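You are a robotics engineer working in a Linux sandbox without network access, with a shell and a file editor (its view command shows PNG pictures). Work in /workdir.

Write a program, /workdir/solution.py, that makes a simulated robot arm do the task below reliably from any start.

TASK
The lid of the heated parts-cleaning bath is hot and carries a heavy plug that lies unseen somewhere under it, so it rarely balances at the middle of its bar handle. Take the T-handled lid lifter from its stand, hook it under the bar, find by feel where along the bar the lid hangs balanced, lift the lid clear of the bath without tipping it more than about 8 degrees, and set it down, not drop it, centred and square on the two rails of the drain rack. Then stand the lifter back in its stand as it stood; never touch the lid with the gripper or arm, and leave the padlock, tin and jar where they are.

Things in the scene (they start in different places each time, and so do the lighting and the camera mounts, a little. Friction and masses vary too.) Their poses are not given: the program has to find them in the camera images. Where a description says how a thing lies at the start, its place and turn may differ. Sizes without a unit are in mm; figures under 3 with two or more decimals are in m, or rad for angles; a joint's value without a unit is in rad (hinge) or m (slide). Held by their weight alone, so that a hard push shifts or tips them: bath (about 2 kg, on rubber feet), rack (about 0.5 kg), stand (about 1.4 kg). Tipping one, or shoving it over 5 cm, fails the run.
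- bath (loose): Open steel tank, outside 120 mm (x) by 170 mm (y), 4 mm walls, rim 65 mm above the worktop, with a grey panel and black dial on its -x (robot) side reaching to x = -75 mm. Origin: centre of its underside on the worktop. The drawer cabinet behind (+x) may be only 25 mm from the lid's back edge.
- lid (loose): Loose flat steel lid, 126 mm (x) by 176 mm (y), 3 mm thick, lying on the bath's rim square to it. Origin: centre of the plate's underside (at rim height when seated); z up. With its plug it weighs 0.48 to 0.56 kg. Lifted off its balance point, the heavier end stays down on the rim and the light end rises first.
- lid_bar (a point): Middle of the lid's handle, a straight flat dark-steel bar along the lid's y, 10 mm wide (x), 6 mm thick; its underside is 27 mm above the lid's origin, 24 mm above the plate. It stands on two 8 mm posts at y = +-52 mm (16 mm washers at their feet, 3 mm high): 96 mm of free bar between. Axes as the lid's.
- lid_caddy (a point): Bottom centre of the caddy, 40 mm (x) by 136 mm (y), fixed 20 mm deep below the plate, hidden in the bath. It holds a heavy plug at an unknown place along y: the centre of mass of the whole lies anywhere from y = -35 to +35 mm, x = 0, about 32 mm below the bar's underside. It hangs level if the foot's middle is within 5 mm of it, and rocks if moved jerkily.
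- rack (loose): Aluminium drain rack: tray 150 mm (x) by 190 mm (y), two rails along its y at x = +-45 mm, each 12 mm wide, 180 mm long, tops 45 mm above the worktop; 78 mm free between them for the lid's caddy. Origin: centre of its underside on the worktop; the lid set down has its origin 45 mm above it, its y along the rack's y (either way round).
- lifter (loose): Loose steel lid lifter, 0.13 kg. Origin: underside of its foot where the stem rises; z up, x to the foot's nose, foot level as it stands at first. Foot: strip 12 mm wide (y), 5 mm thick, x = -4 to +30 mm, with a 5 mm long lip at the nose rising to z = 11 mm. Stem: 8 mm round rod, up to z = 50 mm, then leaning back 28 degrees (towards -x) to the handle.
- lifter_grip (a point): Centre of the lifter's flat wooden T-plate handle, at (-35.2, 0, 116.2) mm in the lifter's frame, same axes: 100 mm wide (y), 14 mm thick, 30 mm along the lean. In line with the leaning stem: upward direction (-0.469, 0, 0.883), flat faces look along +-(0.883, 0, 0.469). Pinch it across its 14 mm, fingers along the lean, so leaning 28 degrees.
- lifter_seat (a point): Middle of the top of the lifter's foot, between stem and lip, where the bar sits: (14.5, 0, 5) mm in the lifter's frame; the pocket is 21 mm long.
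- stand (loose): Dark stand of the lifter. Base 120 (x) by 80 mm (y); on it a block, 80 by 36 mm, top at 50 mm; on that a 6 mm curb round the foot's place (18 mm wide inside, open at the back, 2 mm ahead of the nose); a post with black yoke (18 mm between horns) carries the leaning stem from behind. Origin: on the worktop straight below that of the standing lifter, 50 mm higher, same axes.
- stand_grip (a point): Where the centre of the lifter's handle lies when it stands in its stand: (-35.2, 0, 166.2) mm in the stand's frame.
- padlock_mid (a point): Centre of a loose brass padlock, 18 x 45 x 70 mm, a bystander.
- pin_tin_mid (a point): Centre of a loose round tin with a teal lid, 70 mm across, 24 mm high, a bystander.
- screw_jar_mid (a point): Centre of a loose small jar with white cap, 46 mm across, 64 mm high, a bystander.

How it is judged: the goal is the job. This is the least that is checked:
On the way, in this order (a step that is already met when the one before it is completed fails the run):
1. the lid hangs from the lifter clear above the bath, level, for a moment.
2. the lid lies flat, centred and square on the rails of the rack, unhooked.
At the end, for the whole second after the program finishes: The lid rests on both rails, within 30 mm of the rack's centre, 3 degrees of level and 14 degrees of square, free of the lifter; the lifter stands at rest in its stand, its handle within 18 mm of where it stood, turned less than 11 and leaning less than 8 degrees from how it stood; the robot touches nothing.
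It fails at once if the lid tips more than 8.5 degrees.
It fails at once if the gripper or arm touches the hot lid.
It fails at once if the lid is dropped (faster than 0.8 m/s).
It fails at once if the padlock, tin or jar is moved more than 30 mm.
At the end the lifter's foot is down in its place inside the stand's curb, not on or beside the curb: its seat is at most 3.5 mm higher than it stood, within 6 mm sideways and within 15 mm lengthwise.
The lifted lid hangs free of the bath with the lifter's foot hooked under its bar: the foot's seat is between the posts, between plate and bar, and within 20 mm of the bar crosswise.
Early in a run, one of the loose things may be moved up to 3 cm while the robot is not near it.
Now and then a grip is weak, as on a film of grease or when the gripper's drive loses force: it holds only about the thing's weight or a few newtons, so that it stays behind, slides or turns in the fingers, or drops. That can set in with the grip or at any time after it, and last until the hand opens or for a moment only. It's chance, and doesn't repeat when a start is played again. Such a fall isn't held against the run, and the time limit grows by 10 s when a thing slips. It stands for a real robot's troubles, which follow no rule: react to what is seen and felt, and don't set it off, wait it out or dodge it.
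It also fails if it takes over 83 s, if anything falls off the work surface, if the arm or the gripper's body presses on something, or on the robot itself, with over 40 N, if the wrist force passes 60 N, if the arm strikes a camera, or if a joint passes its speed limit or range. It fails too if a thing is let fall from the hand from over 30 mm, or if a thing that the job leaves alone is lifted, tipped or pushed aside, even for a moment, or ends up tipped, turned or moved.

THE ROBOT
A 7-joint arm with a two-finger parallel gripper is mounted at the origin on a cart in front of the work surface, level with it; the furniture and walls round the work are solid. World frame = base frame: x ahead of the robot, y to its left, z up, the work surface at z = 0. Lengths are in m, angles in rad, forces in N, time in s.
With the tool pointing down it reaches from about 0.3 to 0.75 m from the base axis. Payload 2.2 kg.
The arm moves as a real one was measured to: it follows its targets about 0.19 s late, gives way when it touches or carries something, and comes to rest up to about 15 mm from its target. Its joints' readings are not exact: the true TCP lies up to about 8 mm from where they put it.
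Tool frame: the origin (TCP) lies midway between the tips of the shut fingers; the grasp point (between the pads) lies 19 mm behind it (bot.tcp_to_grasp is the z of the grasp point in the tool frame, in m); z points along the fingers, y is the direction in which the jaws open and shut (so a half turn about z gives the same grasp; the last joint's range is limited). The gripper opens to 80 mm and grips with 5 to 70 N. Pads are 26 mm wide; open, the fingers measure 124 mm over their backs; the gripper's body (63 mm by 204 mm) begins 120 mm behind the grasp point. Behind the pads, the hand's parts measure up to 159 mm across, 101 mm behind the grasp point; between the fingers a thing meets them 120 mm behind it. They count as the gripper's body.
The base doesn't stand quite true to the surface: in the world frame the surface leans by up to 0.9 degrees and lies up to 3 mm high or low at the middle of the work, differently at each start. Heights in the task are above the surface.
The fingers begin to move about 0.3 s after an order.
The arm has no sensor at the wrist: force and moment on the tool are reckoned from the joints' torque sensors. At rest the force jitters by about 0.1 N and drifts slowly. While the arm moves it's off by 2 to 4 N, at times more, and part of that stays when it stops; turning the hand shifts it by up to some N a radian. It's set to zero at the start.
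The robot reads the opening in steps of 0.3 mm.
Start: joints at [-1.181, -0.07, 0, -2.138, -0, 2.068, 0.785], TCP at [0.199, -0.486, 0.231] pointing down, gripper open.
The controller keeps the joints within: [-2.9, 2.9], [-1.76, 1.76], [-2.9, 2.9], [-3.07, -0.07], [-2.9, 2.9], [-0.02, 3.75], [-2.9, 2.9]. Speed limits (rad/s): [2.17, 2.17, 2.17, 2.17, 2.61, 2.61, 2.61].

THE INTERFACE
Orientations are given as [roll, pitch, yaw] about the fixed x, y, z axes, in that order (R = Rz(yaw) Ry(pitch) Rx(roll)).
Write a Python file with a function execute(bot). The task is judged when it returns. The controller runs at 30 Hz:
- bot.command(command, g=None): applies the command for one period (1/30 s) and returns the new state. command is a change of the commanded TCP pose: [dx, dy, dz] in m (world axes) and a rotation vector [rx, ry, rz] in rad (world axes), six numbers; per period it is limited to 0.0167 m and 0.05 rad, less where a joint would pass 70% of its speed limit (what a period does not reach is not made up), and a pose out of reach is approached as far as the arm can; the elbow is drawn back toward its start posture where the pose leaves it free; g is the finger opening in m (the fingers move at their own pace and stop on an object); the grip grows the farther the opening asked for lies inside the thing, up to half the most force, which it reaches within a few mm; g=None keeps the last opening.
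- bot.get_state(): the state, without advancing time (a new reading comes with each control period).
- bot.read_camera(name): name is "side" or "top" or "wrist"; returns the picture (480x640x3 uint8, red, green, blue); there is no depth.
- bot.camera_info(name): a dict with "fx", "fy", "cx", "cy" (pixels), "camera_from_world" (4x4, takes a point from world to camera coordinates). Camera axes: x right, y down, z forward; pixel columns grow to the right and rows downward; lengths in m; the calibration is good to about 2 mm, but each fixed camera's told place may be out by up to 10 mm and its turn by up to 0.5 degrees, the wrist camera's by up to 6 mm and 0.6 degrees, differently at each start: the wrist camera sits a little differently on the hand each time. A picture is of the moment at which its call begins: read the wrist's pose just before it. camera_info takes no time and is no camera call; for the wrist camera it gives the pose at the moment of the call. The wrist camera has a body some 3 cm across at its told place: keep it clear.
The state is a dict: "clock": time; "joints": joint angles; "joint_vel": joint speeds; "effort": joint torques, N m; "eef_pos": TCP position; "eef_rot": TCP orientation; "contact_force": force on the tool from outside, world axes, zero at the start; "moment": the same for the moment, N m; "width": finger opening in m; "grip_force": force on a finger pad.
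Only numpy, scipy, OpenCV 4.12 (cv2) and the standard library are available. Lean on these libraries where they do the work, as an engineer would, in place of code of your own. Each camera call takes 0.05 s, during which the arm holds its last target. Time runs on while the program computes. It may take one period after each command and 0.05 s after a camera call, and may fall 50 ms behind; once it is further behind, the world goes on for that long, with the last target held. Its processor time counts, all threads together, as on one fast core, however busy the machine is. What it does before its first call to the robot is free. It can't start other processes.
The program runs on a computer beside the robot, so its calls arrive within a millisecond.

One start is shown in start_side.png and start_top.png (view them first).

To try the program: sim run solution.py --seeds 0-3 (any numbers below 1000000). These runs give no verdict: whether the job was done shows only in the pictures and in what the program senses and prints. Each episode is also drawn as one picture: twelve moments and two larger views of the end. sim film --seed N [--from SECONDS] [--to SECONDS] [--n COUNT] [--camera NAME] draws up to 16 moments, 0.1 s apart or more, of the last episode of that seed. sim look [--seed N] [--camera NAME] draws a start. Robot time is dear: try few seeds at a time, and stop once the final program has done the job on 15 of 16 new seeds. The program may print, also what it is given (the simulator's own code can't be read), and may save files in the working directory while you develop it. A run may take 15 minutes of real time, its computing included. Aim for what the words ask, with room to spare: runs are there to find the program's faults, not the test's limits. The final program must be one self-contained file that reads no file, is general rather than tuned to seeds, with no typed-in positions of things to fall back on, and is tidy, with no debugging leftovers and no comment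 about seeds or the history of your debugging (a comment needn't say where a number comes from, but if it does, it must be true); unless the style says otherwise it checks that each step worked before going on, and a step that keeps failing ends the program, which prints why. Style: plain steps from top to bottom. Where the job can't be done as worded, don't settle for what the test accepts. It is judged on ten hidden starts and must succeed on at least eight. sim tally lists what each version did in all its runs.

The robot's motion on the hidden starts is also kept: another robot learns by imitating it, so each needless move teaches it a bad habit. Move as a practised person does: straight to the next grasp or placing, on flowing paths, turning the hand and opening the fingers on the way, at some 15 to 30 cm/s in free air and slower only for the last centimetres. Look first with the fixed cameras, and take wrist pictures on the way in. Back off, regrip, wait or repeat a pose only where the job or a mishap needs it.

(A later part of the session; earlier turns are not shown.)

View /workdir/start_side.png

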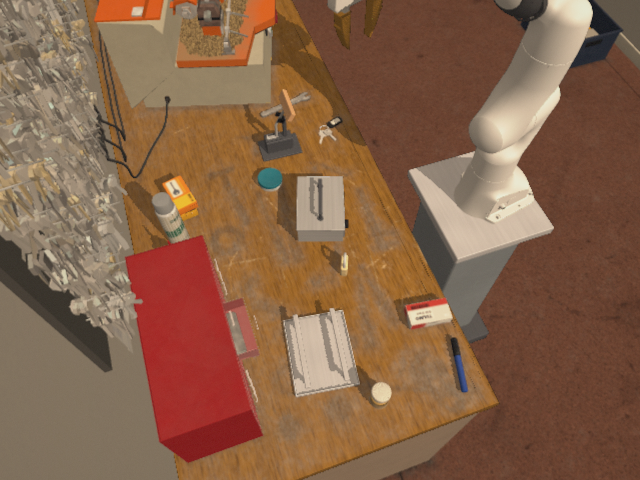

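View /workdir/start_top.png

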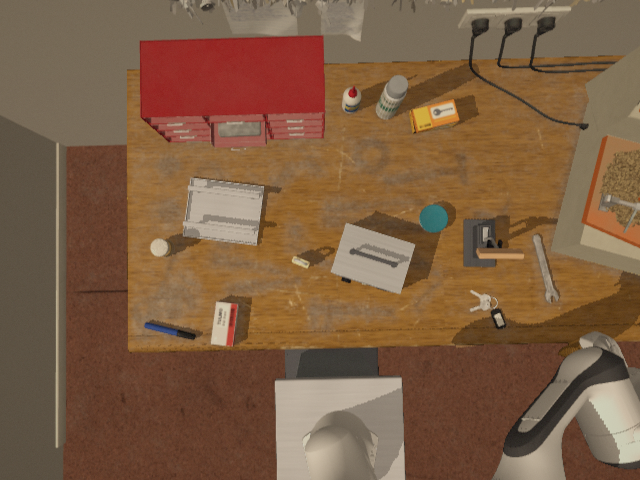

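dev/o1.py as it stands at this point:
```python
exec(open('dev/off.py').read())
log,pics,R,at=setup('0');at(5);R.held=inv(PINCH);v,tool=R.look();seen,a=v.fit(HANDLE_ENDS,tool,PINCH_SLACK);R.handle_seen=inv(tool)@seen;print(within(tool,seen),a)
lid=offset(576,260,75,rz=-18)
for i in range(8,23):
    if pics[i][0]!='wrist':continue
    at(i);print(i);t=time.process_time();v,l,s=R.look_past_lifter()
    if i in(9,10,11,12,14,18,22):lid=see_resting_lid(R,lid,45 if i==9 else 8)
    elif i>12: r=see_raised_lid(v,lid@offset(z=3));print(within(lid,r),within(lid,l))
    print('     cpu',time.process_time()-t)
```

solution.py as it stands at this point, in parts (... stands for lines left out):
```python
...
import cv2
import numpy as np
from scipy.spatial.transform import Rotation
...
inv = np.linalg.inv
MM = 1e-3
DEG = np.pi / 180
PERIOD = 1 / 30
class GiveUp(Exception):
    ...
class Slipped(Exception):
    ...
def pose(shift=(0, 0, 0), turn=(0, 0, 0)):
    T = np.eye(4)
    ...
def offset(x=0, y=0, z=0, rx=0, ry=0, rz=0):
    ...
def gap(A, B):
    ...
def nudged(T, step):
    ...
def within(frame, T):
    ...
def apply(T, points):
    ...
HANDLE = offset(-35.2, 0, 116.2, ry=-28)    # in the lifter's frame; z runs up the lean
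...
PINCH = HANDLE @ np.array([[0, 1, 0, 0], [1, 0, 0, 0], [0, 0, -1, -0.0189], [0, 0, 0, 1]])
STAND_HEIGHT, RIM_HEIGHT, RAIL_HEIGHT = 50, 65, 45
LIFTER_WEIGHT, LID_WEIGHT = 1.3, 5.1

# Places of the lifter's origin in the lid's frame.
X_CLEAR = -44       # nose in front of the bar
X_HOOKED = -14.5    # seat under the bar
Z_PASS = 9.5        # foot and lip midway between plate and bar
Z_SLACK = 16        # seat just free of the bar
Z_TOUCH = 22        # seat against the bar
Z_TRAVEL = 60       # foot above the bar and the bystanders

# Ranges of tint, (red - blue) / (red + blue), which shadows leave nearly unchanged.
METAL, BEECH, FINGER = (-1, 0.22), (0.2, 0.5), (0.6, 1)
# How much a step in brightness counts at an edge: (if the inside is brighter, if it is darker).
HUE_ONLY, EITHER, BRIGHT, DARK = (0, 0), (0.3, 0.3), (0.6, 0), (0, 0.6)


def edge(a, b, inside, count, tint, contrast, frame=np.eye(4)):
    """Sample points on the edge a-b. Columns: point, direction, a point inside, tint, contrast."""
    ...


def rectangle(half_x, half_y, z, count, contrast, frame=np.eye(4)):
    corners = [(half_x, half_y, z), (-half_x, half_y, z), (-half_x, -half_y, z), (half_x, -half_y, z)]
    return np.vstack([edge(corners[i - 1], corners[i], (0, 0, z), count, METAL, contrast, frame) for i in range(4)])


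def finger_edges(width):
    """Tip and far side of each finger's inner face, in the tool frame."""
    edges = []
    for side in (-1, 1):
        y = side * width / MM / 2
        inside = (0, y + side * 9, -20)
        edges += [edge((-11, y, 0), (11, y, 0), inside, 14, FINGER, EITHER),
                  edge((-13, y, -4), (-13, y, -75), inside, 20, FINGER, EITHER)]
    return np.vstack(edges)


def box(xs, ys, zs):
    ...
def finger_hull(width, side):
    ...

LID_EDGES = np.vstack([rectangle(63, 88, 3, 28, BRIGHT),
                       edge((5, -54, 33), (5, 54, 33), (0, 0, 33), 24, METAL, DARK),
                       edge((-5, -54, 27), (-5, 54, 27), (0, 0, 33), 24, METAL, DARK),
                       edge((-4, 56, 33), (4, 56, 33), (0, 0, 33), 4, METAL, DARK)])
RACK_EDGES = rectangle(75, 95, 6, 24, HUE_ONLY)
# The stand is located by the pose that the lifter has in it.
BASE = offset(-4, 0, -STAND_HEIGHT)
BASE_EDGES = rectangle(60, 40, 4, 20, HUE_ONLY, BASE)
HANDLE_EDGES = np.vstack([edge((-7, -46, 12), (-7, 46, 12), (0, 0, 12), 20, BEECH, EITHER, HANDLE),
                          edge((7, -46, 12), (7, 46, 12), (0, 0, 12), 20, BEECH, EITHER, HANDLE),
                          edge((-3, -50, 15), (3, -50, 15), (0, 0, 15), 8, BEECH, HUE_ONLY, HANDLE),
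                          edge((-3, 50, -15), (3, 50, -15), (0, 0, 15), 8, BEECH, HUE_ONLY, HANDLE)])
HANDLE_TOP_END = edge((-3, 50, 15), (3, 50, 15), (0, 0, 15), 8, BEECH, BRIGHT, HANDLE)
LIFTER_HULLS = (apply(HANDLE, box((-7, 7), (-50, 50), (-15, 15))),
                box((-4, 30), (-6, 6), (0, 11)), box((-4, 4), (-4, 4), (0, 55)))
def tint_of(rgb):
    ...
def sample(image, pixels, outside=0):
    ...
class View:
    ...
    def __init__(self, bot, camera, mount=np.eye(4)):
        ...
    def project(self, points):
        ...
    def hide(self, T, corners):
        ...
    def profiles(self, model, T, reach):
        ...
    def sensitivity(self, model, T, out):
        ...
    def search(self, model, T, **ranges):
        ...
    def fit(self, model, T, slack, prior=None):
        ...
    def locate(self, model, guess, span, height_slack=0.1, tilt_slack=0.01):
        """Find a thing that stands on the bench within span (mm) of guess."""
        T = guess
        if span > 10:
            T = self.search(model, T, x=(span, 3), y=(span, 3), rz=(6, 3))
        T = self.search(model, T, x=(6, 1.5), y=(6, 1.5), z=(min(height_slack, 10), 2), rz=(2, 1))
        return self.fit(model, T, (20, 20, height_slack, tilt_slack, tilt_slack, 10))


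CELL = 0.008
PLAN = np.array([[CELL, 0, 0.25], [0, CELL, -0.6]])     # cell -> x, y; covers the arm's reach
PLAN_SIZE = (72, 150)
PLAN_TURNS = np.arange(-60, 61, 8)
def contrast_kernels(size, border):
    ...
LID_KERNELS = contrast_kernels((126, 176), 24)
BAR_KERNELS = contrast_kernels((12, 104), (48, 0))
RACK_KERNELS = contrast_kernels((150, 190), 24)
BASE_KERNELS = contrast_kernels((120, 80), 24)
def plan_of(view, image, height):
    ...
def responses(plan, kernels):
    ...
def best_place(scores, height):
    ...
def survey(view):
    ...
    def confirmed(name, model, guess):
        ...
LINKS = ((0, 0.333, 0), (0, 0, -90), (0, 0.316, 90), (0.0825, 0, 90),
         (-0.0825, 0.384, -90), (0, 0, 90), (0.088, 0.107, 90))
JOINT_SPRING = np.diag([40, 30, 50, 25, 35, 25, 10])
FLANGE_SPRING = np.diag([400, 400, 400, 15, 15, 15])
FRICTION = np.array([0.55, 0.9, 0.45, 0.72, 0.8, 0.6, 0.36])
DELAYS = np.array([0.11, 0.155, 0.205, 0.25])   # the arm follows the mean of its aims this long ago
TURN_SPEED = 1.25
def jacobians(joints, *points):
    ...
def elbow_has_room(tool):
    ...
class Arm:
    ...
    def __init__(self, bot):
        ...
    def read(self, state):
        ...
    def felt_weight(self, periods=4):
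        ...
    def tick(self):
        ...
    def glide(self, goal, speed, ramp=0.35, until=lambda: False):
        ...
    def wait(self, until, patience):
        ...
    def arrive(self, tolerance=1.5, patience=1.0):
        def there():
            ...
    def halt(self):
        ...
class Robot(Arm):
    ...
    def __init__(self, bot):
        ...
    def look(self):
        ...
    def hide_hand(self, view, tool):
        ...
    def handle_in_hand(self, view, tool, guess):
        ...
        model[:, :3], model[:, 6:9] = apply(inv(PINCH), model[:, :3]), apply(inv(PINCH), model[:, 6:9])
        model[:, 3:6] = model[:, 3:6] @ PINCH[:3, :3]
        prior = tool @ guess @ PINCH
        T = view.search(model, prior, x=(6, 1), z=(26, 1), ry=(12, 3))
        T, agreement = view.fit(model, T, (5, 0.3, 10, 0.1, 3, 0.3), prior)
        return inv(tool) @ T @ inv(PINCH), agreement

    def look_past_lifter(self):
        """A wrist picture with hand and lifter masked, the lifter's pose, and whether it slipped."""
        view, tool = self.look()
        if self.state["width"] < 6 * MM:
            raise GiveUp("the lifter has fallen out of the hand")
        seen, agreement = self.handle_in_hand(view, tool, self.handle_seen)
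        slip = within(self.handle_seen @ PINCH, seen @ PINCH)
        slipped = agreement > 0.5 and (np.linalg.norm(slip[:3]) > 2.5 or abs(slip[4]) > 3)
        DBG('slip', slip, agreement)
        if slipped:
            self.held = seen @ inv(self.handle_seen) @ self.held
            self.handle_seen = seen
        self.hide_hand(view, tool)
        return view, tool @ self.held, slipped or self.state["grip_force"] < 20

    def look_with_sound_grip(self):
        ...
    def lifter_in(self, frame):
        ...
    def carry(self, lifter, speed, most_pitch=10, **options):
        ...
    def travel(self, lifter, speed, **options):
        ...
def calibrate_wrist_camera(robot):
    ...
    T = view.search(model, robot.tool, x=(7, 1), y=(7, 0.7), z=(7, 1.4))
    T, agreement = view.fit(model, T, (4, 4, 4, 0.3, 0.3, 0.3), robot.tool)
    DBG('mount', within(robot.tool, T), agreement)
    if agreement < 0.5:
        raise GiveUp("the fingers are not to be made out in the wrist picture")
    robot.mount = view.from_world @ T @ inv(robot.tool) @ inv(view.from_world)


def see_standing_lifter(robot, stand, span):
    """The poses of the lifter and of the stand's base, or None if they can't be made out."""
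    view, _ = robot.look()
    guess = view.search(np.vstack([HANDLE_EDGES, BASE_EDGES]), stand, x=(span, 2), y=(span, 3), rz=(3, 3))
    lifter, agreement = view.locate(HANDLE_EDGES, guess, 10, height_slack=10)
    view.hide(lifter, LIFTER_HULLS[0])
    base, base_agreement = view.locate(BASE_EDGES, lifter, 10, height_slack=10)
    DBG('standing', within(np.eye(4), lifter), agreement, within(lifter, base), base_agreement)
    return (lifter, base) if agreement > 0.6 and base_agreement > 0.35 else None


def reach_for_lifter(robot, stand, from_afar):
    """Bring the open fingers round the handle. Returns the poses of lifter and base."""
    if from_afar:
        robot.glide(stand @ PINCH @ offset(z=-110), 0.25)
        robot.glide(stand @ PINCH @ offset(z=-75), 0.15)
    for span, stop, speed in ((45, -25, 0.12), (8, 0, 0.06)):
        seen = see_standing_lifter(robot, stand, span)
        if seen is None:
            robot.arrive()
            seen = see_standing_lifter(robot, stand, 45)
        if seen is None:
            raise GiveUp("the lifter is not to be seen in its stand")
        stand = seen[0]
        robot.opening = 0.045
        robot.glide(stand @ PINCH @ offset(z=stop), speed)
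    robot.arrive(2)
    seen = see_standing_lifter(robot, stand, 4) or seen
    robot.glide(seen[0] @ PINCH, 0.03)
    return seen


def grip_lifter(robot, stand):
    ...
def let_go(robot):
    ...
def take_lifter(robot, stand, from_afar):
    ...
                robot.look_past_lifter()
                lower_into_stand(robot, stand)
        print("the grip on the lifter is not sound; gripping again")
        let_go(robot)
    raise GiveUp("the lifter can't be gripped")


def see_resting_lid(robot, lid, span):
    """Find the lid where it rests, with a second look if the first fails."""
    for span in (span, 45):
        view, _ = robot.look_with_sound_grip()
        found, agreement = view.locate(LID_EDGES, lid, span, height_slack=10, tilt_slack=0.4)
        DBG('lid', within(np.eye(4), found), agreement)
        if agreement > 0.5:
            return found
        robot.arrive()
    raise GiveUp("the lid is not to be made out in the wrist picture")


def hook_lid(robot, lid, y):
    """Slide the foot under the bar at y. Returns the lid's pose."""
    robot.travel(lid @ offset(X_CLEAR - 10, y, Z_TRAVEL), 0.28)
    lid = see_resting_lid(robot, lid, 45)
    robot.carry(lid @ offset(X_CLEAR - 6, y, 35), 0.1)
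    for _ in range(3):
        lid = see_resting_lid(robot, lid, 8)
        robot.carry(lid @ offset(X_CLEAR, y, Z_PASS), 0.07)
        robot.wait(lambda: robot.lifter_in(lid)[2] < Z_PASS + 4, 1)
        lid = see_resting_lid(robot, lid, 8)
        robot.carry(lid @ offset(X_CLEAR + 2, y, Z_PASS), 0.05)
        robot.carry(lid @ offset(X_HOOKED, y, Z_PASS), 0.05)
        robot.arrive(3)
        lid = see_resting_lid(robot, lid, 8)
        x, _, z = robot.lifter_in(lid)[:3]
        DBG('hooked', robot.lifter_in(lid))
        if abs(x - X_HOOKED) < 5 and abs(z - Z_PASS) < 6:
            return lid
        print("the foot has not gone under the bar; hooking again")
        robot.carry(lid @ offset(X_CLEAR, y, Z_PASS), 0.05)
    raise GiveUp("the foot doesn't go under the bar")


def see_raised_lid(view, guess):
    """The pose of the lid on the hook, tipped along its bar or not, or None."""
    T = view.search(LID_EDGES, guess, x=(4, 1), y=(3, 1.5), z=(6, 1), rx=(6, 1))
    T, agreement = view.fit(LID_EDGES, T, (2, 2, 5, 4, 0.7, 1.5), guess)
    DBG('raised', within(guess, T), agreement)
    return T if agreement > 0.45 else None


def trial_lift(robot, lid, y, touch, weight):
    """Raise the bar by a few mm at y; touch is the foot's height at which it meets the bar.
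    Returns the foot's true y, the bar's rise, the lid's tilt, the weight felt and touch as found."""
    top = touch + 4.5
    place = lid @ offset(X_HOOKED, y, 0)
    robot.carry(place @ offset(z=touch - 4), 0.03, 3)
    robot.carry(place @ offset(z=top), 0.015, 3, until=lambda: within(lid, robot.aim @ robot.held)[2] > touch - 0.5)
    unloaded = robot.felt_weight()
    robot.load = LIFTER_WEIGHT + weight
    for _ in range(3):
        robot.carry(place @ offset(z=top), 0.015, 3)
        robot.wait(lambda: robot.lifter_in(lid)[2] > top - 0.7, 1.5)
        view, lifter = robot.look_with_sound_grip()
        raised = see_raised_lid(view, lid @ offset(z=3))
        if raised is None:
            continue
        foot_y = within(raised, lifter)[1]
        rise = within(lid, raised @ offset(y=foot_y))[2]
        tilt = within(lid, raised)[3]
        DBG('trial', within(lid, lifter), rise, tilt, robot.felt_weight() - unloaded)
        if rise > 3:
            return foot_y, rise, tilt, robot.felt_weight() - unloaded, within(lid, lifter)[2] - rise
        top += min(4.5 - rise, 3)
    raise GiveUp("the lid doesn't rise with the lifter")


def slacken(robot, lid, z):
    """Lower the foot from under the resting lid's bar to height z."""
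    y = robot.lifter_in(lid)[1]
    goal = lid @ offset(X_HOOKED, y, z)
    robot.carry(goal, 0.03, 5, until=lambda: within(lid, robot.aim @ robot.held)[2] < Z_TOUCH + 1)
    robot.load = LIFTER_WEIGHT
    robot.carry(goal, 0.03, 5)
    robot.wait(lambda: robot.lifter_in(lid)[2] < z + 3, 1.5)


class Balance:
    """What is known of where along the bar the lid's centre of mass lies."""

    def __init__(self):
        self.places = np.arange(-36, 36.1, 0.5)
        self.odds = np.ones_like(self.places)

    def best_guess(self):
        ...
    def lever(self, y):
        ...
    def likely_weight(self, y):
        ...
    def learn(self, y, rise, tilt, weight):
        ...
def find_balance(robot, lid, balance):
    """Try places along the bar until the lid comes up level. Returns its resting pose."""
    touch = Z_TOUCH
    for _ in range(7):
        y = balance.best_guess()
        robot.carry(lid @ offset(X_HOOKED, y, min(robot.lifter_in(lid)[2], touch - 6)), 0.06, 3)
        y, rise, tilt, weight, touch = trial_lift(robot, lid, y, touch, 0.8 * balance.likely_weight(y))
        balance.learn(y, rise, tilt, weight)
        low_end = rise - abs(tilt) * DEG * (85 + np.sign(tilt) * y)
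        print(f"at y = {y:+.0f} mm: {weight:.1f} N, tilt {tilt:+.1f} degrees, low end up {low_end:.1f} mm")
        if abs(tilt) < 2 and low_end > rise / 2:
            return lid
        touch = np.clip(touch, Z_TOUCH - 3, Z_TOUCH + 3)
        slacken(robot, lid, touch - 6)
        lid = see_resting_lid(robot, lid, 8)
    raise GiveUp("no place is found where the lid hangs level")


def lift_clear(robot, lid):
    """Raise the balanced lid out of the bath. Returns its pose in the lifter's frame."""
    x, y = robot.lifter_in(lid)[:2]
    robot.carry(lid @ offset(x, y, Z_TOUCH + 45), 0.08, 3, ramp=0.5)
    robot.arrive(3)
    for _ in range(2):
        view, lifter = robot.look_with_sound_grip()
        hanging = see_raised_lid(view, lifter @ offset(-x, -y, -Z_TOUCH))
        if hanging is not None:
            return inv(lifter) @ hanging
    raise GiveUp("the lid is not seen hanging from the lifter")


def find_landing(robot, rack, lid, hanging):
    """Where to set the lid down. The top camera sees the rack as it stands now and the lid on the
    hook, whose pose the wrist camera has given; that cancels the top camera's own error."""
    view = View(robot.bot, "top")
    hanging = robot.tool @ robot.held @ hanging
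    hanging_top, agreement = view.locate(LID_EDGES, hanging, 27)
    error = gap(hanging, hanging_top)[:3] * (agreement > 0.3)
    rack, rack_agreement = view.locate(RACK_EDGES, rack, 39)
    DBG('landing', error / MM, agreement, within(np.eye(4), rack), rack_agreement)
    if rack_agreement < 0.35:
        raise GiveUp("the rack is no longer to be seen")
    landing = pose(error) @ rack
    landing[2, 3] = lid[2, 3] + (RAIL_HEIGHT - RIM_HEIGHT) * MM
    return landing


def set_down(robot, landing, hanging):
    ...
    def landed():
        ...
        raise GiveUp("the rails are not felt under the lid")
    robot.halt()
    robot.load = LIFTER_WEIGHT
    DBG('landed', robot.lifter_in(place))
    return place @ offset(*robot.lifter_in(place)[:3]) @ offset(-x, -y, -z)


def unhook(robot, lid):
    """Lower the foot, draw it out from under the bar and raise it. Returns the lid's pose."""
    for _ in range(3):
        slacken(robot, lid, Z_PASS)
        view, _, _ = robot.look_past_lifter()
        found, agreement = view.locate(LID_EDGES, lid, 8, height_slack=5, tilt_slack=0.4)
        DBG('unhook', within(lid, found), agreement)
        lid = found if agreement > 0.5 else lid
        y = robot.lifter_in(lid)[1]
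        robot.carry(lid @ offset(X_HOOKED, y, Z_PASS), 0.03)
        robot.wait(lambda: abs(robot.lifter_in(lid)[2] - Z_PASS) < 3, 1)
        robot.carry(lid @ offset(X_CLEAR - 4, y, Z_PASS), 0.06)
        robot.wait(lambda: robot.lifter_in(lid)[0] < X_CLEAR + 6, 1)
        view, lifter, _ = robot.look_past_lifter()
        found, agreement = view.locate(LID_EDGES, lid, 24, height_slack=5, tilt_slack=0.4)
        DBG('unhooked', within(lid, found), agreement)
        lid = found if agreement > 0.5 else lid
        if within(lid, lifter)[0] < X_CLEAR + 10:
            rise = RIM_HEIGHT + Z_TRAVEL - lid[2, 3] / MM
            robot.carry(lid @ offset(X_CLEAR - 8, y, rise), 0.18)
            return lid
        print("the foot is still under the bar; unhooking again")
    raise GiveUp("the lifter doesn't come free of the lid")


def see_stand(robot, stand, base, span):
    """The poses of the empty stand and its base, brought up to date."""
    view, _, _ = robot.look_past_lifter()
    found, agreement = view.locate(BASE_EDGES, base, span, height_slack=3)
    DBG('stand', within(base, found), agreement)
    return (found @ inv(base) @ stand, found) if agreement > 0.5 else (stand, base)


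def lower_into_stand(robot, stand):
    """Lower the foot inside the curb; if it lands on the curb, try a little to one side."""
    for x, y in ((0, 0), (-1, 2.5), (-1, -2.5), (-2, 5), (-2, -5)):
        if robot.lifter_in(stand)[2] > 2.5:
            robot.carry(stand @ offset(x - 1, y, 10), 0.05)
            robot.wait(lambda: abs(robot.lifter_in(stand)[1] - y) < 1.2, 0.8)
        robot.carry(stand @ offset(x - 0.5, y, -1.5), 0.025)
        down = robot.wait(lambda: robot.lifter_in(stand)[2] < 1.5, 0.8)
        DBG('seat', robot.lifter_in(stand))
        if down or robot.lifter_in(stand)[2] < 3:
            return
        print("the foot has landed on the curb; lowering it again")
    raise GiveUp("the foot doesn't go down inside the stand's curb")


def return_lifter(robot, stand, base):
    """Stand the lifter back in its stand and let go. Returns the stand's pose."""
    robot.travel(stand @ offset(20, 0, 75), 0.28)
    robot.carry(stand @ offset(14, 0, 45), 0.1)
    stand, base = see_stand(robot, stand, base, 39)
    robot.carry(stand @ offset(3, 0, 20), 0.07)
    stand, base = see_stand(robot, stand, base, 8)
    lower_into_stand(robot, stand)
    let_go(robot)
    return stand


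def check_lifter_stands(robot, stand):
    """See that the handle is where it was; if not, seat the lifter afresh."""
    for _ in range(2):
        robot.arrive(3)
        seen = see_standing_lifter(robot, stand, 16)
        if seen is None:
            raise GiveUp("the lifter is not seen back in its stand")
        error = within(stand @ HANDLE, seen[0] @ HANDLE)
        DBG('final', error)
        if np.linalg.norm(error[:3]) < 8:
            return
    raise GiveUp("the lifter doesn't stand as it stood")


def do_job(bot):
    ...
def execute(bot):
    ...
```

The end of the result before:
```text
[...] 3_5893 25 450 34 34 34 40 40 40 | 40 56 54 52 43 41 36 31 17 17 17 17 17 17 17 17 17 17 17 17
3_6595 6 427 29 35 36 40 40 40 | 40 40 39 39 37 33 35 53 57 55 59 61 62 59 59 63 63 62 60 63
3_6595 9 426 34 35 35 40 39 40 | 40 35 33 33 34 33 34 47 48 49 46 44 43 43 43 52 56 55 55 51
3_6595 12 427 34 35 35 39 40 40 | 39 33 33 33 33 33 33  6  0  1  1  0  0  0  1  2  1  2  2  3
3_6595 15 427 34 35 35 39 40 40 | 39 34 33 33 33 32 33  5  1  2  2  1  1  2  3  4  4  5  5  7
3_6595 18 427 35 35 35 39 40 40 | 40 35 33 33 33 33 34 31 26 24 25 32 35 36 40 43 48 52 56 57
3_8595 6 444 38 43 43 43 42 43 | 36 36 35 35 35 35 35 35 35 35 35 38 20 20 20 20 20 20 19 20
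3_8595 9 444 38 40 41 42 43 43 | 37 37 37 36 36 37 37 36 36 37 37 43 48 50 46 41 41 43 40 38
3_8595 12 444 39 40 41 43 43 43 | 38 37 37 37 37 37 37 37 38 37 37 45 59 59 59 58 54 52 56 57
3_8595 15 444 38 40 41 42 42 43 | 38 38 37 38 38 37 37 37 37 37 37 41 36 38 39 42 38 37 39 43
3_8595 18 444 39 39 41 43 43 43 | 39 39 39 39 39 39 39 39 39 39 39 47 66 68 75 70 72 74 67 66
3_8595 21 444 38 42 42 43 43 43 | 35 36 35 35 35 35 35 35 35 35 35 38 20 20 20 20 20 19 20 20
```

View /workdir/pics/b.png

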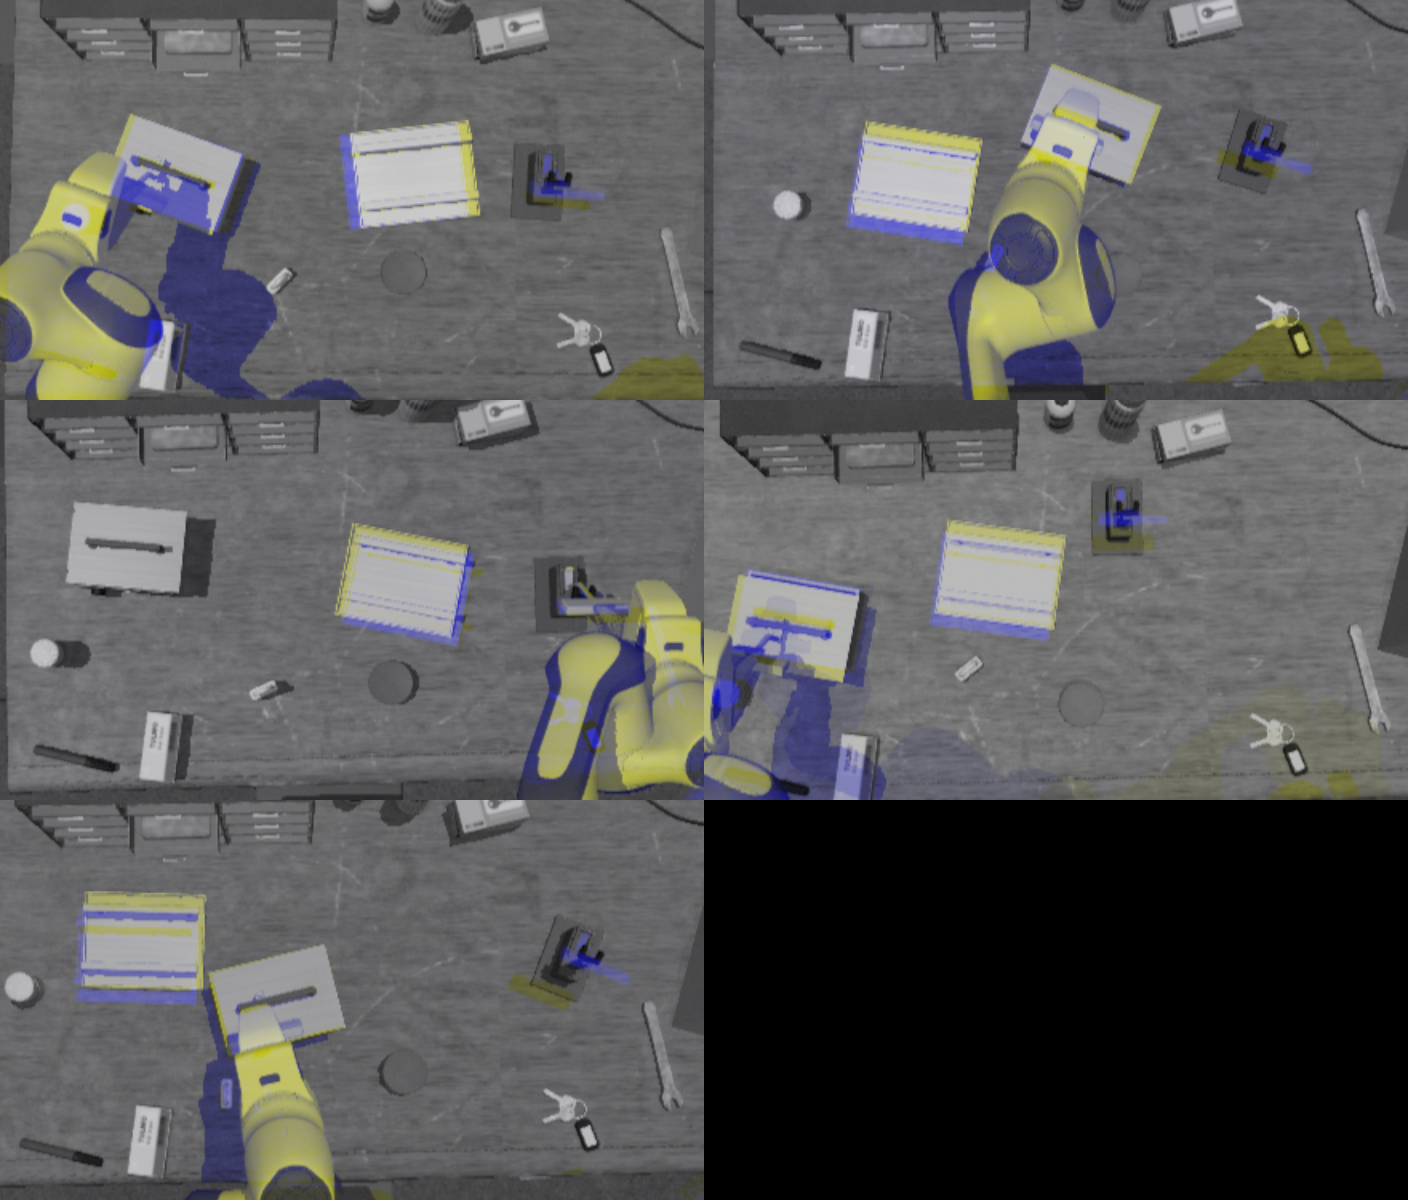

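```bash
cd /workdir; export OPENBLAS_NUM_THREADS=1; python3 - <<'E'
exec(open('dev/ed.py').read())
rep("(0.2, 0.5), (0.6, 1)","(0.2, 0.46), (0.6, 1)")
rep("def finger_edges",'''def washer(y):
    """The side of a post's washer that faces the robot."""
    rim = [(-8 * np.sin(a), y + 8 * np.cos(a), 4.5) for a in np.linspace(-0.5, np.pi, 15)]
    return np.vstack([edge(a, b, (0, y, 4.5), 1, METAL, DARK) for a, b in zip(rim, rim[1:])])


def finger_edges''')
rep("# The plate, and the outline","# The plate, the washers, and the outline")
rep("HUE_OR_BRIGHT),\n","HUE_OR_BRIGHT), washer(52), washer(-52),\n")
rep("BASE = offset(-4, 0, -STAND_HEIGHT)\nBASE_EDGES = rectangle(60, 40, 4,","BASE = offset(-5.5, 0, -STAND_HEIGHT)\nBASE_EDGES = rectangle(60, 40, 7.5,")
rep("z=(min(height_slack, 10), 2)","z=(height_slack, 2)")
between("    def follow_slip","    def look_past",'''    def follow_slip(self, view, tool):
        """Bring the lifter's pose in the hand up to date; True if it has slipped."""
        before = tool @ self.handle_seen
        best, support = view.fit(HANDLE_ENDS, before, (0.3, 0.01, 0.5, 0.01, 0.3, 0.01))
        # Where the handle's far end would be after each slide, anything but beech means that it slid further.
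        slides = np.arange(35.0)
        spots = HANDLE_ENDS[:8, :3] + np.outer(slides, (0, 0, MM))[:, None] + (2 * MM, 0, 0)
        tints = tint_of(sample(view.rgb, view.project(apply(before, spots))).mean(1))
        least = slides[(tints < 0.15) | (tints > 0.52)].max(initial=-2) + 2
        DBG('slip', within(before, best)[[0, 2, 4]], support, least)
        if support > 0.4 and least < 3:
            return False
        best, support = before @ offset(z=least), 0.5
        for handicap, ranges in ((0, dict(z=(6, 0.5))), (0.2, dict(x=(8, 1), z=(10, 1), ry=(16, 2)))):
            T = view.search(HANDLE_ENDS, before @ offset(z=least + 5), **ranges)
            T, agreement = view.fit(HANDLE_ENDS, T, PINCH_SLACK)
            if agreement - handicap > support:
                best, support = T, agreement - handicap
        DBG('SLIP', within(before, best)[[0, 2, 4]], support)
        if np.linalg.norm(within(before, best)) < 2:
            return False
        seen = inv(tool) @ best
        self.held = seen @ inv(self.handle_seen) @ self.held
        self.handle_seen = seen
        return True

''')
between("def see_standing_lifter","def reach_for",'''def see_standing_lifter(robot, stand, guess, span, height_slack):
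    """The pose of the lifter in its stand, with a second look if the first fails. Its height is
    taken from the base, whose outline gives the distance better than the handle's does."""
    for span in (span, 45):
        view, _ = robot.look()
        lifter = guess
        if span > 10:
            lifter = view.search(np.vstack([HANDLE_EDGES, BASE_EDGES]), guess, x=(span, 2), y=(span, 3), rz=(3, 3))
        lifter, _ = view.locate(HANDLE_EDGES, lifter, 10)
        fingers = view.hidden.copy()
        view.hide(lifter, LIFTER_HULLS[0])
        base, base_agreement = view.locate(BASE_EDGES, lifter, 12, height_slack)
        view.hidden = fingers
        lifter[2, 3] = base[2, 3]
        lifter, agreement = view.locate(HANDLE_EDGES, lifter, 10, height_slack=0.2)
        DBG('standing', within(np.eye(4), lifter), agreement, within(lifter, base), base_agreement)
        if agreement > 0.5 and base_agreement > 0.4:
            stand.base = base
            return lifter
        robot.arrive()
    raise GiveUp("the lifter is not to be seen in its stand")


''')
rep("stand, stand.home, 45)","stand, stand.home, 45, height_slack=14)")
rep('''0.12)
    lifter = see_standing_lifter(robot, stand, lifter, 10)''','''0.12)
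    lifter = see_standing_lifter(robot, stand, lifter, 10, height_slack=1)''')
rep("stand, lifter, 10)","stand, lifter, 10, height_slack=0.1)")
rep("stand.home, 20)","stand.home, 20, height_slack=1)")
rep("if np.abs(error[:2]).max() < 6 and error[2] < 4:","if seated and np.abs(error[:2]).max() < 6:")
rep("def check_lifter_stands(robot, stand):","def check_lifter_stands(robot, stand, seated):")
rep("            return_lifter(robot, stand)\n    raise","            seated = return_lifter(robot, stand)\n    raise")
rep("    return_lifter(robot, stand)\n    check_lifter_stands(robot, stand)","    seated = return_lifter(robot, stand)\n    check_lifter_stands(robot, stand, seated)")
rep("    lower_into_stand(robot, stand.home)\n    let_go(robot)\n","    seated = lower_into_stand(robot, stand.home)\n    let_go(robot)\n    return seated\n")
rep('and let go."""','and let go. False if the foot didn\'t go right down."""')
between("def lower_into_stand","def return_lifter",'''def lower_into_stand(robot, home):
    """Lower the foot inside the curb; if it lands on the curb, try a little to one side."""
    def height():
        return robot.lifter_in(home)[2]

    for x, y in ((-0.5, 0), (-2, 3), (-2, -3)):
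        if height() < 3:
            break
        robot.carry(home @ offset(x - 0.5, y, 11), 0.05)
        robot.wait(lambda: abs(robot.lifter_in(home)[1] - y) < 1.2 and height() > 8, 1.2)
        integral, hanging = robot.integral.copy(), robot.felt_weight()
        robot.carry(home @ offset(x, y, -1), 0.025)
        robot.wait(lambda: height() < 1.8 or robot.felt_weight(2) < hanging - 6, 1)
        robot.integral = integral       # don't go on pressing
        DBG('seat', robot.lifter_in(home), robot.felt_weight(2) - hanging)
    return height() < 3


''')
rep("def see_resting_lid(robot, lid, span):","def see_resting_lid(robot, lid, span, height_slack):")
rep("span, height_slack=10, tilt_slack=0.4)","span, height_slack, tilt_slack=0.4)")
rep("see_resting_lid(robot, lid, 45)","see_resting_lid(robot, lid, 45, height_slack=14)")
rep("    for _ in range(3):\n        lid = see_resting_lid(robot, lid, 8)","    for _ in range(3):\n        lid = see_resting_lid(robot, lid, 8, height_slack=1.5)")
rep("see_resting_lid(robot, lid, 8)","see_resting_lid(robot, lid, 8, height_slack=0.5)",3)
rep("Z_TOUCH = 22        # seat against the bar","Z_TOUCH = 22        # seat against the bar\nX_FLEX = 2          # the pads let the foot swing back this far under the lid's weight")
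rep("Z_SLACK = 16        # seat just free of the bar\n","")
rep("def see_raised_lid(view, guess):","def see_raised_lid(view, guess, height_slack):")
rep("z=(6, 1.5), rx","z=(height_slack, 1.5), rx");rep("(2, 2, 5, 4, 0.7, 1.5)","(2, 2, height_slack, 4, 0.7, 1.5)")
between("def trial_lift","class Balance",'''def trial_lift(robot, lid, y, touch, weight):
    """Raise the bar by a few mm at y; touch is the foot's height at which it meets the bar.
    Returns the foot's true y, the bar's rise, the lid's tilt, the weight felt and touch as found."""
    top = touch + 5
    place = lid @ offset(X_HOOKED + X_FLEX, y, 0)
    robot.carry(lid @ offset(X_HOOKED, y, touch - 4), 0.03, 3)
    robot.carry(place @ offset(z=top), 0.015, 3, until=lambda: within(lid, robot.aim @ robot.held)[2] > touch - 0.5)
    unloaded = np.median(robot.forces[-8:])
    robot.load = LIFTER_WEIGHT + weight
    for _ in range(3):
        robot.carry(place @ offset(z=top), 0.015, 3)
        robot.wait(lambda: robot.lifter_in(lid)[2] > top - 1.2, 1.5)
        view, lifter = robot.look_with_sound_grip()
        raised = see_raised_lid(view, lid @ offset(z=3), height_slack=5)
        if raised is None:
            continue
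        foot_y = within(raised, lifter)[1]
        tilt = within(lid, raised)[3]
        rise = within(lid, raised @ offset(y=foot_y - 6 * np.sign(tilt)))[2]
        DBG('trial', within(lid, lifter), rise, tilt, robot.felt_weight() - unloaded)
        if rise > 3.3:
            return foot_y, rise, tilt, robot.felt_weight() - unloaded, within(lid, lifter)[2] - rise
        top += min(5 - rise, 3)
    if raised is None:
        raise GiveUp("the raised lid is not to be made out")
    raise Slipped


def slacken(robot, lid, z):
    """Lower the foot from under the bar to height z, leaving the lid at rest."""
    goal = lid @ offset(X_HOOKED + X_FLEX, robot.lifter_in(lid)[1], z)
    robot.carry(goal, 0.03, 5, until=lambda: within(lid, robot.aim @ robot.held)[2] < Z_TOUCH + 1)
    robot.load = LIFTER_WEIGHT
    robot.carry(goal, 0.03, 5)
    robot.wait(lambda: robot.lifter_in(lid)[2] < z + 3, 1.5)


''')
rep("    touch = Z_TOUCH\n","    touch = Z_TOUCH - 0.5\n")
rep("y, rise, tilt, weight, touch = trial_lift","y, rise, tilt, weight, met = trial_lift")
rep("(85 + np.sign(tilt) * y)","(79 + np.sign(tilt) * y)")
rep("touch = np.clip(touch, Z_TOUCH - 3, Z_TOUCH + 3)","touch = (touch + met) / 2")
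rep("lifter @ offset(-x, -y, -Z_TOUCH))","lifter @ offset(-x - X_FLEX, -y, -Z_TOUCH), height_slack=0.4)")
rep("offset(-x - X_FLEX,","offset(-X_HOOKED - X_FLEX,")
rep('''    error = gap(hanging, hanging_top)[:3] * (agreement > 0.3)
''','''    error = gap(hanging, hanging_top) * (agreement > 0.3)
''')
rep("DBG('landing', error / MM,","DBG('landing', error[:3] / MM, error[5] / DEG,")
rep('''    landing = pose(error) @ rack
    landing[2, 3] = lid[2, 3] + (RAIL_HEIGHT - RIM_HEIGHT) * MM
    return landing''','''    way = gap(nudged(rack, error), lid)
    way[2:5] = (RAIL_HEIGHT - RIM_HEIGHT) * MM, 0, 0
    return nudged(lid, way)''')
between("def unhook","def back_away",'''def unhook(robot, lid):
    """Lower the foot, draw it out from under the bar, see that the lid stays, and rise."""
    for z in (Z_PASS, Z_PASS - 4, Z_PASS + 4):
        slacken(robot, lid, z)
        y = robot.lifter_in(lid)[1]
        robot.carry(lid @ offset(X_CLEAR - 4, y, z), 0.06)
        robot.wait(lambda: robot.lifter_in(lid)[0] < X_CLEAR + 6, 1)
        view, lifter, _ = robot.look_past_lifter()
        found, agreement = view.fit(LID_EDGES, view.search(LID_EDGES, lid, x=(36, 1)), (5, 1, 0.5, 0.2, 0.2, 1))
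        DBG('unhooked', within(lid, found), agreement)
        if agreement > 0.35:
            lid = found
        if within(lid, lifter)[0] < X_CLEAR + 13:
            robot.hooked = False
            robot.carry(lid @ offset(X_CLEAR - 8, y, RIM_HEIGHT + Z_TRAVEL - lid[2, 3] / MM), 0.18)
            return
        print("the foot is still under the bar; unhooking again")
    raise GiveUp("the lifter doesn't come free of the lid")


''')
save()
E
cat > dev/o5.py <<'E'
exec(open('dev/off.py').read())
for r in('3_5893','3_8595','3_2155','3_6595','2'):
    log,pics,R,at=setup(r);print(r);at(0);_,_,b=survey(View(R.bot,'top'));S=Stand(b)
    at(2);l=see_standing_lifter(R,S,S.home,45,14);at(3);l=see_standing_lifter(R,S,l,10,1);at(4);l=see_standing_lifter(R,S,l,10,.1)
    at(5);R.wait=lambda *a:0;grip_lifter(R,l)
    for i in ((6,7,24,25) if r=='3_5893' else range(6,len(pics)-2,3)):
        if pics[i][0]=='wrist' and pics[i][1]['width']<.02: at(i);R.look_past_lifter()
E
python3 dev/o5.py
```

```text
    mount [-4.1  1.   0.1 -0.2  0.1  0.1] 1.0
3_5893
    standing [ 527.5 -367.9   46.1    0.    -0.     0.3] 0.93 [ 0.  -1.1  0.1 -0.   0.  -0.2] 1.0
    standing [ 527.7 -367.6   45.7    0.    -0.     0.2] 0.96 [ 0.2 -0.7  0.2 -0.   0.  -0.2] 0.96
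    standing [ 527.9 -371.4   46.     0.     0.     0.1] 0.89 [ 0.5  4.1 -0.3  0.  -0.  -0.2] 0.94
    grip [-5.  -0.7  6.2  0.1 -0.   0.1] [-4.8  0.   4.2  0.  -0.3 -0. ] 0.62
    slip [ 0.1  0.  -0. ] 0.33 0.0
    SLIP [ 4.6 -1.4 -0.8] 0.8
    slip [-0.1  3.   0.5] 1.0 0.0
    slip [ 0.6 -1.9 -0.8] 0.96 0.0
    slip [-1.  -0.3  0.2] 0.33 26.0
    SLIP [-0.1 27.6  0.5] 1.0
    mount [-2.3 -4.1 -1.4  0.2  0.1 -0.2] 0.97
3_8595
    standing [ 579.9 -385.    53.8    0.     0.   -20.6] 0.88 [-1.  -4.5 -0.  -0.  -0.  -0.8] 1.0
    standing [ 580.4 -384.6   53.6    0.     0.   -20.6] 0.79 [-0.7 -4.   0.  -0.   0.  -0.7] 0.94
    standing [ 580.1 -384.9   53.1    0.    -0.   -20.7] 0.91 [-0.4 -3.1  0.4 -0.   0.  -0.6] 0.93
    grip [ 0.8 -1.  -1.1  0.  -0.1 -0.1] [ 0.2 -0.  -0.1 -0.  -1.6  0. ] 1.0
    slip [-0.   0.1 -0.1] 0.96 0.0
    slip [-0.1  0.6  0.2] 0.71 0.0
    slip [-0.1  0.4  0.1] 0.67 0.0
    slip [-0.1  0.3  0. ] 0.67 0.0
    slip [-0.3  0.5 -0.2] 1.0 0.0
    slip [-0.   0.  -0.1] 1.0 0.0
    mount [ 0.1  0.1 -2.7  0.2 -0.2 -0.1] 1.0
3_2155
    standing [ 599.8 -342.1   48.4   -0.    -0.   -16.9] 0.89 [ 2.5 -0.9 -0.  -0.  -0.  -0.8] 1.0
    standing [ 600.4 -341.5   48.5   -0.     0.   -17.1] 0.93 [ 2.5 -0.8 -0.1  0.  -0.  -0.6] 0.98
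    standing [ 600.3 -341.    49.3   -0.     0.   -17.1] 0.93 [ 3.2 -0.4 -0.7  0.  -0.  -0.5] 0.89
    grip [ 0.6 -1.1  0.2  0.1  0.   0.1] [ 0.6 -0.  -0.   0.  -1.  -0. ] 1.0
    slip [ 0.1 -0.2  0.1] 0.96 0.0
    slip [-0.1 -0.3 -0. ] 1.0 0.0
    slip [-0.1 -0.4 -0. ] 1.0 0.0
    slip [-0.1 -0.4 -0.1] 1.0 0.0
    slip [-0.2  0.7  0.1] 1.0 0.0
    slip [ 0.  -0.5 -0.1] 0.83 0.0
    mount [ 1.5  0.1  3.8  0.1 -0.  -0.3] 1.0
3_6595
    standing [ 692.2 -139.5   52.7    0.     0.     0.9] 0.64 [-1.  -3.3 -0.  -0.  -0.  -0.8] 1.0
    standing [ 692.6 -138.9   53.1    0.     0.     0.9] 0.89 [-0.9 -3.  -0.1 -0.  -0.  -0.8] 0.96
    standing [ 692.1 -138.6   53.8   -0.     0.     0.9] 0.93 [-0.4 -2.7 -0.6  0.  -0.  -0.7] 0.95
    grip [ 0.4 -0.8 -0.1  0.  -0.   0.1] [ 0.5 -0.  -0.3 -0.  -1.9 -0. ] 1.0
    slip [ 0.1 -0.   0.1] 1.0 0.0
    slip [-0.1  0.7 -0. ] 0.96 0.0
    slip [-0.1  0.4 -0. ] 1.0 0.0
    slip [-0.   0.4  0.1] 1.0 0.0
    slip [0.  0.2 0.2] 0.92 0.0
    mount [-3.2  1.6 -2.2  0.5  0.2 -0.2] 0.94
2
    standing [ 579.5 -312.2   50.5    0.     0.    -1.9] 0.93 [-0.5 -2.  -0.1 -0.  -0.  -0.7] 1.0
    standing [ 579.8 -311.5   50.6   -0.     0.    -2.1] 0.93 [-0.1 -1.8 -0.1 -0.  -0.  -0.6] 0.96
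    standing [ 579.6 -310.5   51.4   -0.     0.    -2.1] 0.89 [ 0.4 -1.6 -0.6  0.  -0.  -0.5] 0.92
    grip [ 0.7 -1.2 -0.   0.1 -0.1  0.1] [ 0.5  0.   0.2  0.  -1.  -0. ] 0.96
    slip [-0.1  0.1 -0.1] 1.0 0.0
    slip [-0.5  0.4 -0.5] 1.0 0.0
    slip [-0.4  0.5 -0.4] 1.0 0.0
    slip [-0.1  0.2 -0.1] 0.79 0.0
```

```bash
cd /workdir; export OPENBLAS_NUM_THREADS=1; python3 - <<'E'
exec(open('dev/ed.py').read())
between("HANDLE_EDGES =","# The ends of",'''END_EDGES = ((-50, 15, ANY), (50, -15, ANY), (50, 15, BRIGHT))     # y, z and contrast; the far end first
HANDLE_EDGES = np.vstack([edge((x, -46, 12), (x, 46, 12), (0, 0, 12), 20, BEECH, ANY, HANDLE) for x in (-7, 7)]
                         + [edge((-3, y, z), (3, y, z), (0, 0, 15), 6, BEECH, contrast, HANDLE)
                            for y, z, contrast in END_EDGES])
''')
rep("in ((-50, 15, ANY), (50, -15, ANY), (50, 15, BRIGHT))])","in END_EDGES])")
between("def see_standing_lifter","def reach_for",'''def see_standing_lifter(robot, stand, guess, span, slack):
    """The pose of the lifter in its stand, with a second look if the first fails. Handle and base
    are fitted as one body, for height and lean (within slack, in mm), and then each by itself."""
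    for span in (span, 45):
        view, _ = robot.look()
        model = np.vstack([HANDLE_EDGES, BASE_EDGES[BASE_EDGES[:, 0] < 50 * MM]])   # the handle hides the front edge
        both = guess
        if span:
            both = view.search(model, both, x=(span, 2), y=(span, 3), rz=(3, 3))
            both = view.search(model, both, x=(6, 1), y=(6, 1.5), z=(slack, 2))
        both, _ = view.fit(model, both, (3, 3, slack, slack / 15, slack / 15, 3))
        level = (3, 3, 0.1, 0.01, 0.01, 3)
        lifter, agreement = view.fit(HANDLE_EDGES, view.search(HANDLE_EDGES, both, x=(10, 1), rz=(4, 2)), level)
        view.hide(lifter, LIFTER_HULLS[0])
        base, base_agreement = view.fit(BASE_EDGES, both, level)
        DBG('standing', within(np.eye(4), lifter), agreement, within(lifter, base), base_agreement)
        if agreement > 0.5 and base_agreement > 0.4:
            stand.base = base
            return lifter
        robot.arrive()
    raise GiveUp("the lifter is not to be seen in its stand")


''')
rep("stand.home, 45, height_slack=14)","stand.home, 45, slack=14)")
rep("lifter, 10, height_slack=1)","lifter, 0, slack=3)");rep("lifter, 10, height_slack=0.1)","lifter, 0, slack=0.3)");rep("stand.home, 20, height_slack=1)","stand.home, 0, slack=0.3)")
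save()
E
sed -i 's/l,10,1)/l,0,3)/;s/l,10,.1)/l,0,.3)/' dev/o5.py; python3 dev/o5.py | grep -v ' slip'
```

```text
    mount [-4.1  1.   0.1 -0.2  0.1  0.1] 1.0
3_5893
    standing [ 527.6 -368.8   45.8   -0.4    0.     0. ] 0.93 [ 0.  0. -0.  0. -0.  0.] 1.0
    standing [ 527.9 -368.2   45.5   -0.3   -0.1    0. ] 0.95 [ 0.   0.1  0.   0.  -0.  -0.1] 0.96
    standing [ 528.2 -367.3   45.7   -0.3   -0.1   -0.1] 0.84 [ 0.1  0.1 -0.1  0.  -0.   0. ] 0.94
    grip [-0.4 -0.6  6.6  0.  -0.4  0.2] [-0.7  0.   6.3 -0.  -1.  -0. ] 0.79
    SLIP [ 0.1 24.1  0.3] 1.0
    mount [-2.3 -4.1 -1.4  0.2  0.1 -0.2] 0.97
3_8595
    standing [ 578.4 -388.6   51.5   -1.1    0.8  -21.2] 0.93 [-0.  -0.2  0.  -0.   0.  -0.3] 1.0
    standing [ 579.1 -388.    51.6   -1.     0.7  -21.4] 0.9 [ 0.  0.  0.  0. -0. -0.] 0.94
    standing [ 578.7 -387.2   51.9   -1.     0.6  -21.4] 0.88 [ 0.7  0.2 -0.1  0.  -0.  -0. ] 0.93
    grip [ 0.3 -1.3 -0.1  0.5 -1.4 -0. ] [ 0.1 -0.  -0.  -0.  -1.7  0. ] 1.0
    mount [ 0.1  0.1 -2.7  0.2 -0.2 -0.1] 1.0
3_2155
    standing [ 601.4 -343.    49.4   -0.4   -0.8  -17.1] 0.83 [ 0.1 -0.2 -0.   0.  -0.  -0.5] 1.0
    standing [ 601.9 -342.3   49.7   -0.4   -0.9  -17.2] 0.95 [ 0.1 -0.1 -0.   0.  -0.  -0.4] 0.98
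    standing [ 602.1 -341.9   50.2   -0.4   -0.9  -17.3] 0.91 [ 0.4  0.2 -0.1  0.  -0.  -0.2] 0.93
    grip [ 0.8 -0.6 -0.  -0.8 -0.3  0.2] [ 0.6 -0.  -0.   0.  -0.9 -0. ] 1.0
    mount [ 1.5  0.1  3.8  0.1 -0.  -0.3] 1.0
3_6595
    standing [ 691.5 -141.7   52.6   -1.1    0.3    0.3] 0.72 [-0.1 -0.2 -0.   0.  -0.  -0.3] 1.0
    standing [ 691.8 -141.1   53.3   -1.1    0.2    0.2] 0.9 [ 0.  -0.1 -0.   0.  -0.  -0.1] 0.96
    standing [ 691.5 -140.7   53.8   -1.1    0.2    0.3] 0.95 [ 0.2  0.1 -0.1  0.  -0.  -0.2] 0.95
    grip [ 0.4 -0.9 -0.2  0.2 -1.2  0.1] [ 0.5  0.  -0.1 -0.  -2.  -0. ] 1.0
    mount [-3.2  1.6 -2.2  0.5  0.2 -0.2] 0.94
2
    standing [ 579.  -313.5   50.6   -0.7    0.2   -2.4] 0.93 [ 0.  -0.1 -0.   0.  -0.  -0.4] 1.0
    standing [ 579.6 -312.7   50.8   -0.6    0.1   -2.4] 0.93 [ 0.1 -0.1 -0.   0.  -0.  -0.3] 0.96
    standing [ 579.6 -311.8   51.3   -0.6    0.    -2.5] 0.88 [ 0.4  0.1 -0.1  0.  -0.  -0.2] 0.92
    grip [ 0.7 -1.1  0.   0.1 -0.8  0.1] [ 0.5  0.   0.3  0.  -1.1 -0. ] 0.96
```

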